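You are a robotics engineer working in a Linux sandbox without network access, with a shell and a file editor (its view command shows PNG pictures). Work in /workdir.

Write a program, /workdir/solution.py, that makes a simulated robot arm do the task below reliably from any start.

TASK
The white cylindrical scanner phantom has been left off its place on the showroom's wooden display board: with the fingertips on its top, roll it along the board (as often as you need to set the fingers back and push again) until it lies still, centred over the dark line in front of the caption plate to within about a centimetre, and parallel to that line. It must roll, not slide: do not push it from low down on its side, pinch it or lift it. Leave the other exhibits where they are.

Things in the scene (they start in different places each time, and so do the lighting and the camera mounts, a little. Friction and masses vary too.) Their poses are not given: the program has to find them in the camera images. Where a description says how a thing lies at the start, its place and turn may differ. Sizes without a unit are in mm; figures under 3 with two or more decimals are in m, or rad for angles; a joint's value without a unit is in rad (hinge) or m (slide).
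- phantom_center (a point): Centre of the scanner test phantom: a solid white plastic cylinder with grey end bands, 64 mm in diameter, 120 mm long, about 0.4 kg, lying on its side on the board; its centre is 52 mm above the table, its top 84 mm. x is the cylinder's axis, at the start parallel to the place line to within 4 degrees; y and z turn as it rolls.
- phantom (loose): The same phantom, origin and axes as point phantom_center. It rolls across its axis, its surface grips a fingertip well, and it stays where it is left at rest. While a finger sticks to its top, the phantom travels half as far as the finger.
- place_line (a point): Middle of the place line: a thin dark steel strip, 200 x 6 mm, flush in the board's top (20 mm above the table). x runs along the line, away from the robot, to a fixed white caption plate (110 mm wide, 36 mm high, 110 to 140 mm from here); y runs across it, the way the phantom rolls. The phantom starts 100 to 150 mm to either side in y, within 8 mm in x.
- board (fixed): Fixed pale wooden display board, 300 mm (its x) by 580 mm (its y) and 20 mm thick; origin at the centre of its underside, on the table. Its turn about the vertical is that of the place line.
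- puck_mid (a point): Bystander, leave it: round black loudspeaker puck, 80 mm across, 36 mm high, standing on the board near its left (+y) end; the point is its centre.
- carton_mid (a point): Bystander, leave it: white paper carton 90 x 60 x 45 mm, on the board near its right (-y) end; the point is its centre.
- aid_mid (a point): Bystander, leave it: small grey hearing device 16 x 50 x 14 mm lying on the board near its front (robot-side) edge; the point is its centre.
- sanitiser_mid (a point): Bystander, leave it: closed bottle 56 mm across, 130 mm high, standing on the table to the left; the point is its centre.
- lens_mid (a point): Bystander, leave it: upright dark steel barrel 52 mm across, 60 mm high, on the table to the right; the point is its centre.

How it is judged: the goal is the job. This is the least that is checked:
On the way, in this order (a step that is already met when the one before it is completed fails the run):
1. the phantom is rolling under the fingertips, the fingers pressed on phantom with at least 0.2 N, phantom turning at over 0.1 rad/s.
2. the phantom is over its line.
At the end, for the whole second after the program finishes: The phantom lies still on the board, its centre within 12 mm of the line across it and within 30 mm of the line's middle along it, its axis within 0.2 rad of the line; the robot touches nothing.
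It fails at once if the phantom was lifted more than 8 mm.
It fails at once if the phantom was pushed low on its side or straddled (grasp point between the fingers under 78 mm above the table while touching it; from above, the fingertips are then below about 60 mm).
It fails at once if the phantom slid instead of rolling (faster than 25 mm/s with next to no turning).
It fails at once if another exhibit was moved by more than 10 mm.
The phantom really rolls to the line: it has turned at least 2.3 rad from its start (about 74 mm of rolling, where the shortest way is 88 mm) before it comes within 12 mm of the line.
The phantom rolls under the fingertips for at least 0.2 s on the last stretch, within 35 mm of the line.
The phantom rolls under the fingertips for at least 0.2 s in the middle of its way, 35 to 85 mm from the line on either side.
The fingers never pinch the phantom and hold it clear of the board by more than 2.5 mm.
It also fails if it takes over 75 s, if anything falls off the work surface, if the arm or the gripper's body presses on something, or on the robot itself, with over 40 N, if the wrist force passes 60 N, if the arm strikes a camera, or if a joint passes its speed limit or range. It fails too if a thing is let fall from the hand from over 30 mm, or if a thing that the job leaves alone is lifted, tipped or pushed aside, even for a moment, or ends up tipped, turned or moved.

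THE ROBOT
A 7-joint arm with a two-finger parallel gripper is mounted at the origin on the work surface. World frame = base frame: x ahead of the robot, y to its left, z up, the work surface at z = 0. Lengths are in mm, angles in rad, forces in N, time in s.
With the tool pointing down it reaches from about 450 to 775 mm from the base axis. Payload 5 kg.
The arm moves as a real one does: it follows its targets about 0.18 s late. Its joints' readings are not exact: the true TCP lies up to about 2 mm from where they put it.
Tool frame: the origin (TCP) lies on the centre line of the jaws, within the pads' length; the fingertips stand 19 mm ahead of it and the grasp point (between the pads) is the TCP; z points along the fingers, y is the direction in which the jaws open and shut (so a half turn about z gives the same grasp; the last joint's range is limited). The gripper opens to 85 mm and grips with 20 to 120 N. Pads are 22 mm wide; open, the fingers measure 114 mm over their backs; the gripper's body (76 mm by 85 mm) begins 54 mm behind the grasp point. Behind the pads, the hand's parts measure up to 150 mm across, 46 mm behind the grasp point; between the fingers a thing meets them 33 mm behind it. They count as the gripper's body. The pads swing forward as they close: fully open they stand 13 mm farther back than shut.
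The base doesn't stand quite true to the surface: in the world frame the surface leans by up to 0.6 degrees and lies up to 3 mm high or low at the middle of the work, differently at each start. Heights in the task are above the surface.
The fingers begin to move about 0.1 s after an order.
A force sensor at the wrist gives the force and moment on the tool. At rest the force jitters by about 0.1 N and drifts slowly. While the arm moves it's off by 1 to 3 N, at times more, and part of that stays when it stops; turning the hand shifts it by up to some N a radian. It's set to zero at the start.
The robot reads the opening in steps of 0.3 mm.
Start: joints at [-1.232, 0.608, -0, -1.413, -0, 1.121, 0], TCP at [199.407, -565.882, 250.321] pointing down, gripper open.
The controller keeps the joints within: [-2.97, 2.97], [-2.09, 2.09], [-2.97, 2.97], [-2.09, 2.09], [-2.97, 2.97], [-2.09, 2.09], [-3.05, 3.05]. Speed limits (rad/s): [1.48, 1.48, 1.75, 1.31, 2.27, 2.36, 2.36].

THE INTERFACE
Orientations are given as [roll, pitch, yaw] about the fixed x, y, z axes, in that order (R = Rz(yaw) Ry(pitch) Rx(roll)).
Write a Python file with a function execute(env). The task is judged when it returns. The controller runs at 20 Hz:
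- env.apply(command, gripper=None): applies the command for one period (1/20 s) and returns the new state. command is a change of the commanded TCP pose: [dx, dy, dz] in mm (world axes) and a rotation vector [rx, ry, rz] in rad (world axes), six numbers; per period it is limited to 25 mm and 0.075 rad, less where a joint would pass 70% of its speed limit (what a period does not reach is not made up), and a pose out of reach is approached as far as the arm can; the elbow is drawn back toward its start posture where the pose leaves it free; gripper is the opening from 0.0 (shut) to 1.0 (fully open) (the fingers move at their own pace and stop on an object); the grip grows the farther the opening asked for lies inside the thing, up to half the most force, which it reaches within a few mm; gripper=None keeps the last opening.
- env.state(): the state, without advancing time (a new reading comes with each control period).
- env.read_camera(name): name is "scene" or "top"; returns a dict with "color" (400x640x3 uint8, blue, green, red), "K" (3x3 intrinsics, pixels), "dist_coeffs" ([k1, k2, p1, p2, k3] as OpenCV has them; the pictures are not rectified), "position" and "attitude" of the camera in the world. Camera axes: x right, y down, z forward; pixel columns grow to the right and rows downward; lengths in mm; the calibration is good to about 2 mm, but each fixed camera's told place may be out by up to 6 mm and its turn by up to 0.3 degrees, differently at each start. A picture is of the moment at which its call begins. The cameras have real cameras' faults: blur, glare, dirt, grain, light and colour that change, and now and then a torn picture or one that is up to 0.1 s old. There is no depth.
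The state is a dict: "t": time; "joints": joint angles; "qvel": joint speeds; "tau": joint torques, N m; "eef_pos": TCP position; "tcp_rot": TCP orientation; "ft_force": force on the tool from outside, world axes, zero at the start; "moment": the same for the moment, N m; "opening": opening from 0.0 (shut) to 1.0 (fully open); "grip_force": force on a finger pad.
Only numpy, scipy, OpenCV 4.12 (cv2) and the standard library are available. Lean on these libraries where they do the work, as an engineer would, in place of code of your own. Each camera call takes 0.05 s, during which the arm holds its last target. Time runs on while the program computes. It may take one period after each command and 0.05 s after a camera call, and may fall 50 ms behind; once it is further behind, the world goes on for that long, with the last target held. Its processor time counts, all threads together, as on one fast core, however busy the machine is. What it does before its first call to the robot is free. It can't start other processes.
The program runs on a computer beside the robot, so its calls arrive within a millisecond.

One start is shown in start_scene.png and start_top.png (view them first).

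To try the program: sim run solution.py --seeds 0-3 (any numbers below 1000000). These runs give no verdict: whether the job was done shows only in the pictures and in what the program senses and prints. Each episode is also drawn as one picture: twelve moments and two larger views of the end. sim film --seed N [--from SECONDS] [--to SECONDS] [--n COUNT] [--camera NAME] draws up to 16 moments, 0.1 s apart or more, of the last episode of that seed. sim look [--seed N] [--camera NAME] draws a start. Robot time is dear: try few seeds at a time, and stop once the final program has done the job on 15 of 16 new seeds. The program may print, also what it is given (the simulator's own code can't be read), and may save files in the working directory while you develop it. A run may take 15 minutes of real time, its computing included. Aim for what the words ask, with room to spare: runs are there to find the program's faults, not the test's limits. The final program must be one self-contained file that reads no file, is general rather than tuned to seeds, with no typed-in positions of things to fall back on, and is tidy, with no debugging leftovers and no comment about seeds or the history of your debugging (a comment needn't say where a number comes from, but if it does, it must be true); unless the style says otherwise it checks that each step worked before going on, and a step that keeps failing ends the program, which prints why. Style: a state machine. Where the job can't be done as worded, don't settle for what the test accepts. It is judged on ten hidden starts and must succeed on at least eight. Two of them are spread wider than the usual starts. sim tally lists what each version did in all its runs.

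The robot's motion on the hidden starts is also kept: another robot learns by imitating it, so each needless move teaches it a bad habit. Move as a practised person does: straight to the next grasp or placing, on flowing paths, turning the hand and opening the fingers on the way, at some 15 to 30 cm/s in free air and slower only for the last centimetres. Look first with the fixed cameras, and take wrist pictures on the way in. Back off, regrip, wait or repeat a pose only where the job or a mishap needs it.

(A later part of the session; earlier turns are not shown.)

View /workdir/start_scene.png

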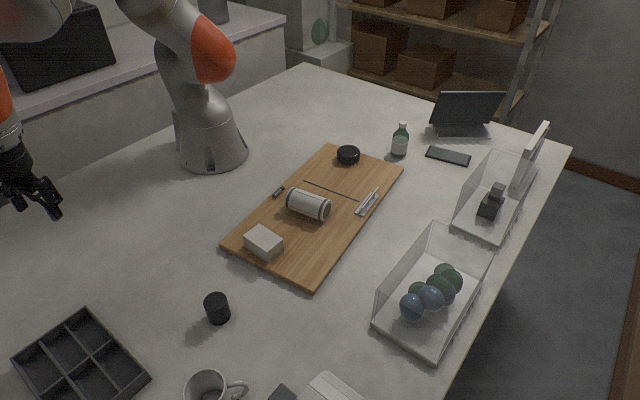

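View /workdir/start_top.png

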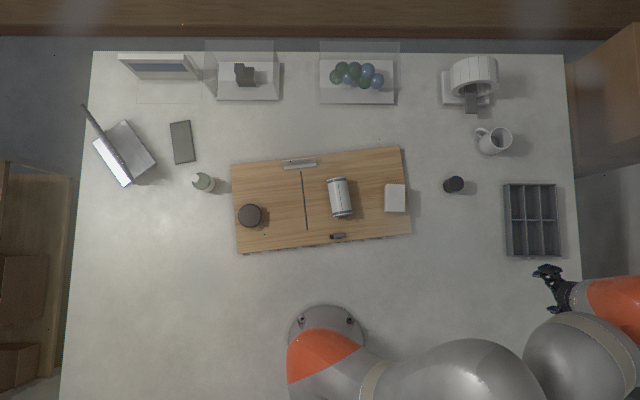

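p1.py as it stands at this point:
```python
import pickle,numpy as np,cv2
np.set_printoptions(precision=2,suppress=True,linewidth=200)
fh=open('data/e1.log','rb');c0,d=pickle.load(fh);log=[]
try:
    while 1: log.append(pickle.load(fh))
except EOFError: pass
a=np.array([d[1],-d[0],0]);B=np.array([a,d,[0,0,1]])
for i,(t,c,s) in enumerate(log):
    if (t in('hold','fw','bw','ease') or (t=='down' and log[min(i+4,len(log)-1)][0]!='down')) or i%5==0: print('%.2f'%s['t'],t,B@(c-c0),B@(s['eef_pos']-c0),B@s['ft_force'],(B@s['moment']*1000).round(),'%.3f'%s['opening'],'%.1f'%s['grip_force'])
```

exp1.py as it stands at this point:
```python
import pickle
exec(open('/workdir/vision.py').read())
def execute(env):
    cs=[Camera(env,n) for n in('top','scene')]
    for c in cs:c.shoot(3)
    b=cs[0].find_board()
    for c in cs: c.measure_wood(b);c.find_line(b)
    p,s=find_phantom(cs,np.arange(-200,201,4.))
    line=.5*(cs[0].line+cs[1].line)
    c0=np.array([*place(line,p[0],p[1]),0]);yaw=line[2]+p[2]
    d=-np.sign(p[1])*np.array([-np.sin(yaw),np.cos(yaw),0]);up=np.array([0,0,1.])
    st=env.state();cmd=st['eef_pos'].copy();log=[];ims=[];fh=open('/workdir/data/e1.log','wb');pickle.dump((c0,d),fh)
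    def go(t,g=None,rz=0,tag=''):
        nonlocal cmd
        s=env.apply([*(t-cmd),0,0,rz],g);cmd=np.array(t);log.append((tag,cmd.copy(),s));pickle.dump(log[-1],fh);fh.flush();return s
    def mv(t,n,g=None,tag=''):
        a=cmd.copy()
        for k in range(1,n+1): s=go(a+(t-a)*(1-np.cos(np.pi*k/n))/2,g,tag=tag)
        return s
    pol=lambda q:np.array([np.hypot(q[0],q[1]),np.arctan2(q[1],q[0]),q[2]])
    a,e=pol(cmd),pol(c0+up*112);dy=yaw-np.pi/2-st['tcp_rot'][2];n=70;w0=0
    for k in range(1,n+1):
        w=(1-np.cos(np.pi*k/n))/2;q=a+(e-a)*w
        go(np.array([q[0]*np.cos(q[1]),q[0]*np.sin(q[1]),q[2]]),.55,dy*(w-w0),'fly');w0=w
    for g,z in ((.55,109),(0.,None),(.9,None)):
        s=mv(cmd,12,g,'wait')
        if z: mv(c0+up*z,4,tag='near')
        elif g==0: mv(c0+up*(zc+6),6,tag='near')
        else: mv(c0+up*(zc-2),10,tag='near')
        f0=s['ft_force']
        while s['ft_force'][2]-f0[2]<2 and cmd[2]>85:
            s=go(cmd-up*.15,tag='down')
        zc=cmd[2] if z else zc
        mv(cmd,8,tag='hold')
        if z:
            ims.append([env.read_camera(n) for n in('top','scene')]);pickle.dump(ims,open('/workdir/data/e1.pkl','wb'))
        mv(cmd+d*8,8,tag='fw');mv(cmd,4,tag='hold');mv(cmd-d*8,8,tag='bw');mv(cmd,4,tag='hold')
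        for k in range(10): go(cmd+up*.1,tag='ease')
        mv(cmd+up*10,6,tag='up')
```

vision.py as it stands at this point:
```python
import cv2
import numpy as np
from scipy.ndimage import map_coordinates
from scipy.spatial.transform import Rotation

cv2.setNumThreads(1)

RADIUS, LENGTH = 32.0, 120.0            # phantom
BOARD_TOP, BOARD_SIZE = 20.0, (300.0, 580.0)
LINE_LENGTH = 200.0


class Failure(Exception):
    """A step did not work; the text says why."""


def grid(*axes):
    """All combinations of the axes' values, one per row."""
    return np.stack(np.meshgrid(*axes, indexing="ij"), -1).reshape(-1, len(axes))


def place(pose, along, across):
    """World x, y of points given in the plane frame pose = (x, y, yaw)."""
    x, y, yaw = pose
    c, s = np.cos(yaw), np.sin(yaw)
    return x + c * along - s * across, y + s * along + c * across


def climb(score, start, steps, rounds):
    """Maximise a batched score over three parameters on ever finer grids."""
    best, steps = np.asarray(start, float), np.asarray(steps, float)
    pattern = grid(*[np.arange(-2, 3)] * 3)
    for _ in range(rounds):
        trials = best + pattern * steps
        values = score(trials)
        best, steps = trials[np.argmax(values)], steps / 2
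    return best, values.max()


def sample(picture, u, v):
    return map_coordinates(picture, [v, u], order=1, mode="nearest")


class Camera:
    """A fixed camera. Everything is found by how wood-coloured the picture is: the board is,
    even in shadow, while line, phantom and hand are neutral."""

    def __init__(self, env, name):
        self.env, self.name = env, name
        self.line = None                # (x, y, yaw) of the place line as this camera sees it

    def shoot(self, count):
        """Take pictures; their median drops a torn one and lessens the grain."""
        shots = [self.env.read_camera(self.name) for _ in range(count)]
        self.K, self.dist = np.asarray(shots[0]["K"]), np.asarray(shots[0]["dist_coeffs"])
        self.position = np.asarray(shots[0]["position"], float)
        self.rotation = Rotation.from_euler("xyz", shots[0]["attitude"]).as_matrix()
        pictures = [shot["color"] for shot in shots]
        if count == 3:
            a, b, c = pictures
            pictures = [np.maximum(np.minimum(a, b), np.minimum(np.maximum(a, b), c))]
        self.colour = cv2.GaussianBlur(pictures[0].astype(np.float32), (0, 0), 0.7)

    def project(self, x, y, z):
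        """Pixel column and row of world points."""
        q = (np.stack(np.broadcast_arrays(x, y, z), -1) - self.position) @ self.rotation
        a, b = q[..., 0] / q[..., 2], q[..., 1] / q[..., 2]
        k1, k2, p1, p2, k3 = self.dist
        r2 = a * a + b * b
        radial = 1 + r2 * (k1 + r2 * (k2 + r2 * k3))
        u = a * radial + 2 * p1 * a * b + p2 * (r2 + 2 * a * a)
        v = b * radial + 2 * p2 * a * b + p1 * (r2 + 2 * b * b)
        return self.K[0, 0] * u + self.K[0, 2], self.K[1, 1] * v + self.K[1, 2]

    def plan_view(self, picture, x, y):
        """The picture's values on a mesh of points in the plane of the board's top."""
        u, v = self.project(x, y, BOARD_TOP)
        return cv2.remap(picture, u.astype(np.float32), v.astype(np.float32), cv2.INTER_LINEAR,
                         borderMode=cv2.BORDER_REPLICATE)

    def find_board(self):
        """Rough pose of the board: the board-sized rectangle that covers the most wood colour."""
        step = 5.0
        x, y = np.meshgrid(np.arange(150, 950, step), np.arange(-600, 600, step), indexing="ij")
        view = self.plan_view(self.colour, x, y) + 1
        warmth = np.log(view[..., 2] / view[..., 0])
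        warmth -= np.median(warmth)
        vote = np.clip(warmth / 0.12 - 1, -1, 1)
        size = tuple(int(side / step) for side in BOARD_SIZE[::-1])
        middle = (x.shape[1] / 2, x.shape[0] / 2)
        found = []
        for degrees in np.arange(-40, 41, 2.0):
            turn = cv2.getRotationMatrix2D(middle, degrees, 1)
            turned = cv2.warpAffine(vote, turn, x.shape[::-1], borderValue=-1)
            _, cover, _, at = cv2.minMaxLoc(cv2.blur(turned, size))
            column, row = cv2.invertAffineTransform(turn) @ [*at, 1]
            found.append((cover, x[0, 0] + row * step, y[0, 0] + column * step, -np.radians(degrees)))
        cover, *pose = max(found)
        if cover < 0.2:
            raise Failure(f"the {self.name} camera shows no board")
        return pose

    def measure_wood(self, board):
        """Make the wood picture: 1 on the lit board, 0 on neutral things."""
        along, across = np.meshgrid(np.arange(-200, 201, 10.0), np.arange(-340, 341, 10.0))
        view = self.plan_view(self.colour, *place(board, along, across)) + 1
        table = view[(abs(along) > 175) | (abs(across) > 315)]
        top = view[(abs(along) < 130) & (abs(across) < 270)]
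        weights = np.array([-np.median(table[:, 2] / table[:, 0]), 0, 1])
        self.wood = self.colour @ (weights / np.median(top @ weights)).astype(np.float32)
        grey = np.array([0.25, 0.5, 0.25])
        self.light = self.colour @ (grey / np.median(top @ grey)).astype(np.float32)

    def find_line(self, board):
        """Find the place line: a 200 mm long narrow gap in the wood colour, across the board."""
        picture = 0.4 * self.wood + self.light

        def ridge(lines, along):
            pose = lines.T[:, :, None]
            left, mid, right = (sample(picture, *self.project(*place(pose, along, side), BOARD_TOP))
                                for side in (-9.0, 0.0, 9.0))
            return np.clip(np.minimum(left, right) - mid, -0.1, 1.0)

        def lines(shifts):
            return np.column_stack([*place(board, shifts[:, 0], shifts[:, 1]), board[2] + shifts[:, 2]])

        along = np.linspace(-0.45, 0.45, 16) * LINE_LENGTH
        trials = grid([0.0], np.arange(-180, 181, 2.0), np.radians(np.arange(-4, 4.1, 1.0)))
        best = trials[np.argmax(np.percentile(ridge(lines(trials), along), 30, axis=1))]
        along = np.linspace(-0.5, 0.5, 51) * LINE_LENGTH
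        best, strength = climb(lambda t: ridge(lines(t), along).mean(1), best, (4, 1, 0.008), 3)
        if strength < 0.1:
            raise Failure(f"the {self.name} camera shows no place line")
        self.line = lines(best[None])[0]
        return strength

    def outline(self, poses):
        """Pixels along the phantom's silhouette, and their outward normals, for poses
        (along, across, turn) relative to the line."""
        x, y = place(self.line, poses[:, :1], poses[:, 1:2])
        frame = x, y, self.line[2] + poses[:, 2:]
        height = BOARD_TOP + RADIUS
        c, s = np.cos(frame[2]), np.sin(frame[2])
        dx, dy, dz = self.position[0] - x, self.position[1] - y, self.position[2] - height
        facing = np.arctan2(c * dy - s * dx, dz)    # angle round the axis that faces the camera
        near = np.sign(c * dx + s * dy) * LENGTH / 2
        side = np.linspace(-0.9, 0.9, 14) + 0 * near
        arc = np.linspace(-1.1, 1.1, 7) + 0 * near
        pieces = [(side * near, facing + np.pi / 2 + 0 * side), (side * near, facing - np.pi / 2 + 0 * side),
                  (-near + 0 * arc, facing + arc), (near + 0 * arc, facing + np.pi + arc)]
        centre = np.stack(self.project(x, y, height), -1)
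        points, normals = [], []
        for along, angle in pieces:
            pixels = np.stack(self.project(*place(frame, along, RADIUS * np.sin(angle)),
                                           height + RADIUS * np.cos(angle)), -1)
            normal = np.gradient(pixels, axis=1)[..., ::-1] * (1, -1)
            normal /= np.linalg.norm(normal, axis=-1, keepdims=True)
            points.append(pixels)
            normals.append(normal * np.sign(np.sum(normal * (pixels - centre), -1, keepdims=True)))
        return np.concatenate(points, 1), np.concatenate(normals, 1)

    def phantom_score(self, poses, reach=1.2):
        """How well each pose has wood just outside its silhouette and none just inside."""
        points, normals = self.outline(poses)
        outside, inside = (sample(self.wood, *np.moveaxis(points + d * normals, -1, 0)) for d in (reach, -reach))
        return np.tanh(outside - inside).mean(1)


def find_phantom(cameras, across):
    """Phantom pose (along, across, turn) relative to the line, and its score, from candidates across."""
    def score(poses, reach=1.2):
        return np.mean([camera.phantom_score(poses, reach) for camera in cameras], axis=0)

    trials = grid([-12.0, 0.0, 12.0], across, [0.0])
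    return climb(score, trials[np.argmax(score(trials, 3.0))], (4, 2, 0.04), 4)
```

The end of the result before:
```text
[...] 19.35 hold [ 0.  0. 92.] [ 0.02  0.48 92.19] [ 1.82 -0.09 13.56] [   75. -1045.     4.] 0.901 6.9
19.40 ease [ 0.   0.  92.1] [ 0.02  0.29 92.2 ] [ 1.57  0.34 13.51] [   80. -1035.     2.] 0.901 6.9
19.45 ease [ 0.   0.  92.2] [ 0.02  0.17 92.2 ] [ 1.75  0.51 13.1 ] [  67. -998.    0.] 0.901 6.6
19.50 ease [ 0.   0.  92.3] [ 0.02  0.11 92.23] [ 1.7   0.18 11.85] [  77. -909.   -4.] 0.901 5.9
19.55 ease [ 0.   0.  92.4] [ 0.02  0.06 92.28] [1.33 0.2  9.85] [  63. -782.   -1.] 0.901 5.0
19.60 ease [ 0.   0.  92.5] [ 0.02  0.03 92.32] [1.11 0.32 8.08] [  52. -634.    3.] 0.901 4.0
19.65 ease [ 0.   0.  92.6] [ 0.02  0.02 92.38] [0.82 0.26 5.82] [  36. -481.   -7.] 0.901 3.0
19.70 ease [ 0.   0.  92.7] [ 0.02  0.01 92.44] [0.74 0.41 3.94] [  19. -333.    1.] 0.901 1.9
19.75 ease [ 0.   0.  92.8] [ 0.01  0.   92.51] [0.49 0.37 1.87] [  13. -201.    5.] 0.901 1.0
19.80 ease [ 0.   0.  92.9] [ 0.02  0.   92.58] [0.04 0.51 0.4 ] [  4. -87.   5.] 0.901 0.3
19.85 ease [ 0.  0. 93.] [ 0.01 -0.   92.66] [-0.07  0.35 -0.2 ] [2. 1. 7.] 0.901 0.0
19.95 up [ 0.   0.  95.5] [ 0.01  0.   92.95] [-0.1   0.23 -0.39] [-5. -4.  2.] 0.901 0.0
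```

```bash
cd /workdir; cat >> p1.py <<'E'
print('=====')
np.set_printoptions(precision=3)
C=np.array([B@(c-c0) for t,c,s in log]);Y=np.array([B@(s['eef_pos']-c0) for t,c,s in log]);F=np.array([s['grip_force'] for t,c,s in log])
for ax,rng in((1,range(100,len(log))),(1,range(4,80)),(2,[k for k in range(85,len(log)) if F[k-3:k+1].max()==0])):
    A=np.array([[Y[k-1,ax]-Y[k,ax],C[k,ax]-Y[k,ax],C[k-1,ax]-Y[k,ax],C[k-2,ax]-Y[k,ax],C[k-3,ax]-Y[k,ax]] for k in rng])
    A2=A[:,1:]-A[:,:1];w=np.linalg.lstsq(A2,-A[:,0],rcond=None)[0];print(1-w.sum(),w,np.std(A2@w+A[:,0]))
M=np.array([B@s['moment']*1000 for t,c,s in log]);W=np.array([B@s['ft_force'] for t,c,s in log])
for g in(.551,0,.901):
    m=np.array([abs(s['opening']-g)<.01 and s['grip_force']>.5 for t,c,s in log])
    print(np.linalg.lstsq(np.c_[M[m,1],2*F[m],np.ones(m.sum())],W[m,0],rcond=None)[0]**-1)
ims=pickle.load(open('data/e1.pkl','rb'))
cv2.imwrite('a.png',np.hstack([cv2.resize(c['color'][80:300,180:480],None,fx=3,fy=3,interpolation=2) for c in ims[0]]))
E
python3 p1.py | sed -n '/=====/,$p'
```

View /workdir/a.png

```text
=====
0.6138435251072307 [0.027 0.093 0.168 0.098] 0.006058392248673549
0.6539553096617959 [-0.136  0.179  0.536 -0.233] 0.05157319659542943
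0.6159783430768211 [-0.002  0.177  0.09   0.119] 0.004244130653855687
[-275.615  -12.911   12.267]
[-183.153  -17.992   21.725]
[-238.314   -6.137   -8.312]
```

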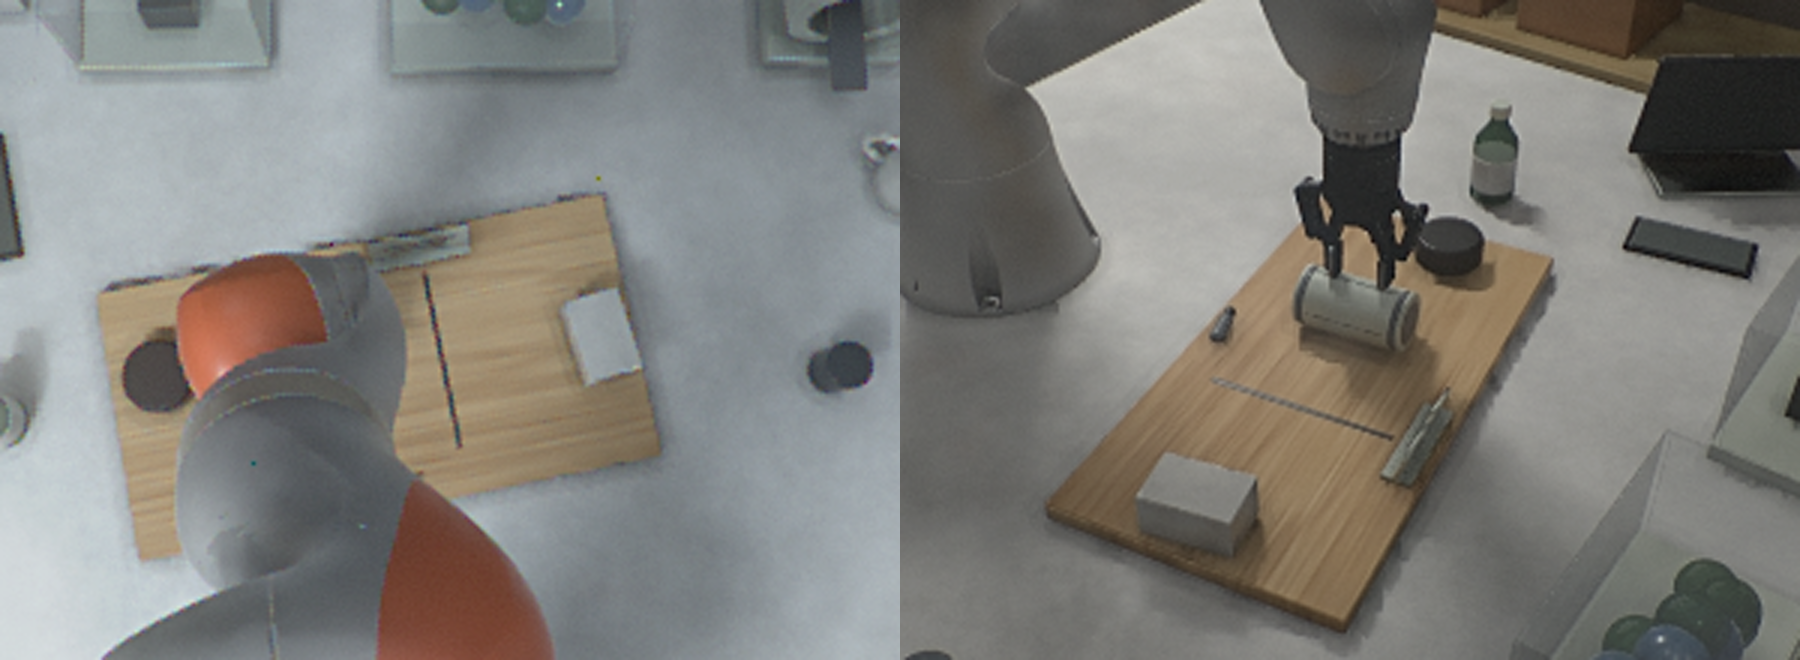

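```bash
cd /workdir; cat > motion.py <<'E'


# ---------------------------------------------------------------- arm

def ramp(speed, remaining, top, acceleration, final=0.0):
    """Next period's speed on a move that is to slow to `final` over the remaining way."""
    braking = np.sqrt(final ** 2 + 2 * acceleration * max(remaining, 0) + (acceleration * DT / 2) ** 2)
    return min(speed + acceleration * DT, top, max(braking - acceleration * DT / 2, final))


class Arm:
    """The downward-pointing hand, fingers shut, led along a path one period at a time."""

    def __init__(self, env):
        self.env = env
        self.state = env.state()
        self.position = np.array(self.state["eef_pos"], float)
        self.command = self.position.copy()
        self.yaw = self.state["tcp_rot"][2]

    def step(self, position, yaw=None):
        """Go on to a path point. The command runs ahead of it to cancel part of the arm's lag."""
        yaw = self.yaw if yaw is None else yaw
        command = position + LEAD * (position - self.position)
        self.state = self.env.apply([*(command - self.command), 0, 0, yaw - self.yaw], gripper=0.0)
        self.position, self.command, self.yaw = position, command, yaw

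    def glide(self, goal, yaw, rise, fall, final=0.0):
        """One flowing move round the base that leaves upward by `rise` and arrives downward by `fall`."""
        start, end = (np.array([np.hypot(x, y), np.arctan2(y, x), z]) for x, y, z in (self.position, goal))
        t = np.linspace(0, 1, 200)
        reach, bearing, z = BPoly(np.array([start, start + rise * UP, end + fall * UP, end])[:, None], [0, 1])(t).T
        path = np.column_stack([reach * np.cos(bearing), reach * np.sin(bearing), z])
        way = np.r_[0, np.cumsum(np.linalg.norm(np.diff(path, axis=0), axis=1))]
        yaws = self.yaw + (yaw - self.yaw) * t * t * (3 - 2 * t)
        done = speed = 0.0
        while done < way[-1]:
            speed = ramp(speed, way[-1] - done, FREE_SPEED, FREE_ACCELERATION, final)
            done += max(speed * DT, 0.05)
            *position, heading = (np.interp(done, way, values) for values in (*path.T, yaws))
            self.step(np.array(position), heading)

    @property
    def press(self):
        """Force on the two fingertips together."""
        return 2 * self.state["grip_force"]

    def wrench(self):
        return np.array([self.state["ft_force"], self.state["moment"]], float)


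# ---------------------------------------------------------------- rolling

# A stroke, tabulated over the phantom's travel from where it lies centred under the fingertips.
# The tips' leading edge climbs to the crest, their flat ends cross it, the trailing edge goes down.
TRAVEL = np.linspace(-55, 55, 441)
ON_FLAT = np.clip(TRAVEL, -TIP_HALF_WIDTH, TIP_HALF_WIDTH)
EDGE_ANGLE = (TRAVEL - ON_FLAT) / RADIUS
ADVANCE = TRAVEL + ON_FLAT + RADIUS * np.sin(EDGE_ANGLE)        # of the hand
DIP = RADIUS * (1 - np.cos(EDGE_ANGLE))                         # of the tips below the crest
LEVER = WRIST_TO_TIP * np.tan(EDGE_ANGLE / 2) - ON_FLAT         # wrist moment per newton of press


class Crest:
    """Estimate, by touch, of where along a stroke the hand is centred over the phantom (`middle`)
    and of the TCP height at which the tips just touch it there (`height`)."""

    def __init__(self, middle, doubt):
        self.middle, self.height = middle, None
        self.candidates = middle + np.arange(-30, 30, 0.25)
        self.cost = ((self.candidates - middle) / doubt) ** 2
        self.heights = []

    def feel(self, advance, surface, lever):
        """Add a contact: the hand's advance, the height of zero press, the moment per press."""
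        offsets = advance - self.candidates
        self.heights.append(surface + np.interp(offsets, ADVANCE, DIP))
        if lever is not None:
            self.cost += np.log1p(((lever - np.interp(offsets, ADVANCE, LEVER)) / 6) ** 2)
        best = np.argmin(self.cost + len(self.heights) * np.var(self.heights, axis=0) / 0.15 ** 2)
        self.middle = self.candidates[best]
        self.height = np.mean(self.heights[-2:], axis=0)[best]

    def travel(self, advance):
        return np.interp(advance - self.middle, ADVANCE, TRAVEL)

    def advance(self, travel):
        return self.middle + np.interp(travel, TRAVEL, ADVANCE)

    def surface(self, advance):
        return self.height - np.interp(advance - self.middle, ADVANCE, DIP)


# ---------------------------------------------------------------- the job

class Job:
    """State machine; each state is a method that returns the next one.

    look -> reach -> touch -> roll -> check -> withdraw -> verify
              ^-------------------------'
    """

    def __init__(self, env):
        self.arm = Arm(env)
        self.top, self.scene = Camera(env, "top"), Camera(env, "scene")
        self.pose = None            # phantom relative to the line: along, across, turn
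        self.line = None            # the line in the arm's own coordinates: x, y, yaw
        self.crest_height = None    # TCP height with the tips on the crest, once felt
        self.mishaps = Counter()

    def run(self):
        state = self.look
        try:
            while state is not None:
                if self.arm.state["t"] > TIME_LIMIT:
                    raise Failure("out of time")
                state = state()
        except Failure as failure:
            if self.arm.position[2] < CLEAR_HEIGHT:
                self.lift()
            print(f"Stopped: {failure}.")

    def retry(self, reason, state):
        """Go on with `state`, unless this has gone wrong too often."""
        self.mishaps[reason] += 1
        if self.mishaps[reason] > RETRIES:
            raise Failure(reason)
        print(f"Trying again: {reason}.")
        return state

    def lift(self):
        self.arm.glide(np.array([*self.arm.position[:2], CLEAR_HEIGHT]), self.arm.yaw, 0, 0)

    def look(self):
        """Find board, line and phantom with both cameras while the arm is out of their way."""
        cameras = self.top, self.scene
        try:
            for camera in cameras:
                camera.shoot(3)
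            board = self.top.find_board()
            for camera in cameras:
                camera.measure_wood(board)
                camera.find_line(board)
        except Failure as failure:
            return self.retry(str(failure), self.look)
        self.board = board
        self.pose, score = find_phantom(cameras, np.arange(-200, 201, 4.0))
        if score < MIN_SCORE:
            return self.retry("the phantom is not to be seen", self.look)
        self.line = (self.top.line + self.scene.line) / 2
        return self.reach

    def reach(self):
        """Plan the next stroke and bring the fingertips to just above its start."""
        along, across, turn = self.pose
        felt = self.crest_height is not None
        yaw = self.line[2] + turn
        axis = np.array([np.cos(yaw), np.sin(yaw), 0])
        self.forward = np.sign(across) * np.cross(axis, UP)
        distance = abs(across) / np.cos(turn)
        self.stroke = distance / np.ceil(distance / MAX_STROKE)
        self.origin = np.array([*place(self.line, along, across), 0])
        self.origin += axis * np.clip(MIN_REACH - self.origin @ axis, 0, LENGTH / 4)
        self.crest = Crest(0.0, 2.0 if felt else 5.0)
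        start = self.crest.advance(-self.stroke / 2)
        dip = np.interp(start, ADVANCE, DIP)
        if felt:
            height, self.lowest = self.crest_height - dip + 1.5, self.crest_height - dip - 6
        else:
            nominal = BOARD_TOP + 2 * RADIUS + TIP_AHEAD
            height, self.lowest = nominal - dip / 2 + 5.5, nominal - dip - 12
        goal = self.origin + start * self.forward + height * UP
        rise = max(self.crest_height + HOP - self.arm.position[2], 0) if felt else 0
        self.arm.glide(goal, yaw - np.pi / 2, rise, HOP + dip if felt else 60, TOUCH_SPEED)
        return self.touch

    def touch(self):
        """Lower the fingertips until they feel the phantom."""
        arm = self.arm
        free = deque([arm.wrench()], maxlen=4)
        while arm.press < CONTACT:
            free.append(arm.wrench())
            if arm.position[2] < self.lowest or free[-1][0, 2] - free[0][0, 2] > PRESS:
                self.crest_height = None
                return self.retry("the fingertips did not find the phantom's top", self.withdraw)
            arm.step(arm.position - TOUCH_SPEED * DT * UP)
        self.tare = np.median(free, axis=0)
        return self.roll

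    def roll(self):
        """Carry the phantom forward by one stroke, following its top with a steady press."""
        arm, crest = self.arm, self.crest
        start = advance = (arm.position - self.origin) @ self.forward
        sideways = np.cross(self.forward, UP)
        speed, periods, untouched = 0.0, 0, 0
        while True:
            tcp = arm.state["eef_pos"]
            reached = (tcp - self.origin) @ self.forward
            force, moment = arm.wrench() - self.tare
            if arm.press >= CONTACT:
                lever = 1000 * moment @ sideways / arm.press if arm.press > PRESS / 2 else None
                crest.feel(reached, tcp[2] + arm.press / PAD_STIFFNESS, lever)
                untouched = 0
            else:
                crest.height -= TOUCH_SPEED * DT / 2
                untouched += 1
            if untouched > 12 or np.linalg.norm(force) > MAX_FORCE:
                return self.retry("the press on the phantom could not be held", self.withdraw)
            end = crest.advance(min(crest.travel(start) + self.stroke, MAX_STROKE / 2 + 4))
            if end - reached < 0.5:
                break
            periods += 1
            if periods > 2:
                speed = ramp(speed, end - advance, STROKE_SPEED, STROKE_ACCELERATION)
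                advance += speed * DT
            height = crest.surface(advance) - PRESS / TOTAL_STIFFNESS
            arm.step(self.origin + advance * self.forward + height * UP)
        self.crest_height = crest.height
        self.felt_at = self.origin + (crest.middle + crest.travel(advance)) * self.forward
        self.rolled = crest.travel(advance) - crest.travel(start)
        return self.check

    def check(self):
        """Ease the fingers off and see that the phantom went where the stroke should have put it."""
        for rise in (0.3, 0.7, 0.5, 0.0):
            self.arm.step(self.arm.position + rise * UP)
        expected = self.pose[1] - np.sign(self.pose[1]) * self.rolled
        if not self.sight(1, expected + np.arange(-20, 21, 4.0)) or abs(self.pose[1] - expected) > 8:
            return self.retry("the phantom did not follow the fingers", self.withdraw)
        seen_at = np.array([*place(self.line, *self.pose[:2]), 0])
        self.line[:2] += ((self.felt_at - seen_at) @ self.forward * self.forward)[:2]
        return self.withdraw if abs(self.pose[1]) < AIM else self.reach

    def withdraw(self):
        self.lift()
        return self.verify

    def verify(self):
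        """With the hand clear, see where the phantom lies; roll on if it is not over the line."""
        if not self.sight(3, np.arange(-200, 201, 4.0)):
            return self.retry("the phantom is not to be seen", self.verify)
        along, across, turn = self.pose
        if abs(across) > TOLERANCE:
            return self.retry("the phantom is not over the line", self.reach)
        if abs(along) > 30 or abs(turn) > 0.2:
            raise Failure("the phantom lies askew or too far along the line")
        print(f"Done: phantom {across:+.1f} mm across and {along:+.1f} mm along the line, "
              f"turned {np.degrees(turn):+.1f} degrees.")
        return None

    def sight(self, pictures, across):
        """Update the phantom's pose from the scene camera, which sees past the arm."""
        self.scene.shoot(pictures)
        self.scene.measure_wood(self.board)
        pose, score = find_phantom([self.scene], across)
        if score >= MIN_SCORE:
            self.pose = pose
        return score >= MIN_SCORE


def execute(env):
    Job(env).run()
E
python3 - <<'E'
v=open('vision.py').read()
v=v.replace('''import cv2
import numpy as np
''','''"""Roll the scanner phantom onto its place line with the fingertips.

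Both fixed cameras measure the phantom relative to the line. The shut fingertips then roll it
there in a few equal strokes over its top, keeping a light press by touch; the scene camera
checks each stroke. Units: mm, rad, N, s.
"""
from collections import Counter, deque

import cv2
import numpy as np
from scipy.interpolate import BPoly
''')
v=v.replace('''LINE_LENGTH = 200.0
''','''LINE_LENGTH = 200.0
MIN_SCORE = 0.15                        # weakest silhouette match taken for the phantom

DT = 0.05
UP = np.array([0.0, 0.0, 1.0])
LEAD = 1.5                              # periods of the arm's lag that the commands cancel
TIP_AHEAD, TIP_HALF_WIDTH = 19.0, 11.0
WRIST_TO_TIP = 185.0
PAD_STIFFNESS, TOTAL_STIFFNESS = 55.0, 30.0     # N/mm: without and with the arm's own give
MIN_REACH = 445.0                       # nearer the base, press on the phantom's far half

FREE_SPEED, FREE_ACCELERATION = 280.0, 500.0
STROKE_SPEED, STROKE_ACCELERATION = 85.0, 160.0
TOUCH_SPEED = 5.0
CONTACT, PRESS, MAX_FORCE = 0.5, 9.0, 40.0
MAX_STROKE = 56.0                       # phantom travel; keeps the tips within 5 mm of its top
HOP = 16.0                              # shapes the arc on which the fingers are set back
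CLEAR_HEIGHT = 150.0
AIM, TOLERANCE = 4.0, 7.0               # across the line: for the strokes, for the last look
RETRIES, TIME_LIMIT = 3, 65.0
''')
open('solution.py','w').write(v+open('motion.py').read())
E
rm vision.py motion.py; sed -i 's/from vision/from solution/' tv.py
cat > dev.py <<'E'
import pickle,time
exec(open('/workdir/solution.py').read())
class Spy:
    def __init__(s,env): s.env=env;s.log=[];s.ims=[];s.tag='';s.job=None
    def state(s): return s.env.state()
    def read_camera(s,n):
        c=s.env.read_camera(n);s.ims.append((s.tag,n,c));return c
    def apply(s,c,gripper=None):
        st=s.env.apply(c,gripper);j=s.job
        s.log.append(dict(tag=s.tag,s=st,c=c,o=j.origin.copy(),f=j.forward,mid=j.crest.middle,h=j.crest.height,tare=getattr(j,'tare',None),pos=j.arm.position));return st
def execute(env):
    spy=Spy(env);j=Job(spy);spy.job=j
    def wrap(n):
        f=getattr(j,n)
        def g():
            spy.tag=n;k=len(spy.log);l0=None if j.line is None else j.line.copy();r=f()
            L=spy.log[k:]
            if n in('look','check','verify'): print(n,'t%.2f'%env.state()['t'],j.pose.round(3),j.line.round(2) if l0 is None else (j.line-l0).round(1))
            if n=='roll':
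                P=np.array([2*l['s']['grip_force'] for l in L]);print('   roll %.1f/%.1f mid %.1f h %.1f land %.1f press %.1f..%.1f touch %.2fs roll %.2fs'%(getattr(j,'rolled',0),j.stroke,j.crest.middle,j.crest.height,P[:5].max(),P[5:].min(),P[5:].max(),spy.tt,len(L)*.05))
            if n=='touch': spy.tt=len(L)*.05
            return r
        setattr(j,n,g)
    for n in('look','reach','touch','roll','check','withdraw','verify'): wrap(n)
    try: j.run()
    finally:
        key='%d'%(abs(spy.ims[0][2]['position'][0])*1000%100000);print('key',key)
        pickle.dump((spy.log,spy.ims),open('/workdir/data/r%s.pkl'%key,'wb'))
E
sim run dev.py --seeds 1
```

```text
seed 1: ran (25.3 s)
  peaks (forces smoothed over 0.04 s; joint_speed as a share of its limit): {'wrist_N': 1.67, 'joint_speed': 0.38}
  printed:
    look t0.30 [ -2.  134.5   0. ] [ 4.6465e+02 -1.6950e+01  1.8000e-01]
    Trying again: the fingertips did not find the phantom's top.
    Trying again: the phantom is not over the line.
    verify t8.55 [-2.5000e+00  1.3525e+02  5.0000e-03] [0. 0. 0.]
    Trying again: the fingertips did not find the phantom's top.
    Trying again: the phantom is not over the line.
    verify t13.75 [-2.5000e+00  1.3525e+02  5.0000e-03] [0. 0. 0.]
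    Trying again: the fingertips did not find the phantom's top.
    Trying again: the phantom is not over the line.
    verify t18.95 [-2.50e+00  1.35e+02  1.00e-02] [0. 0. 0.]
    Stopped: the fingertips did not find the phantom's top.
    key 24972
seed 1 drawn, picture: /workdir/pics/film_9_1.png
1 run
```

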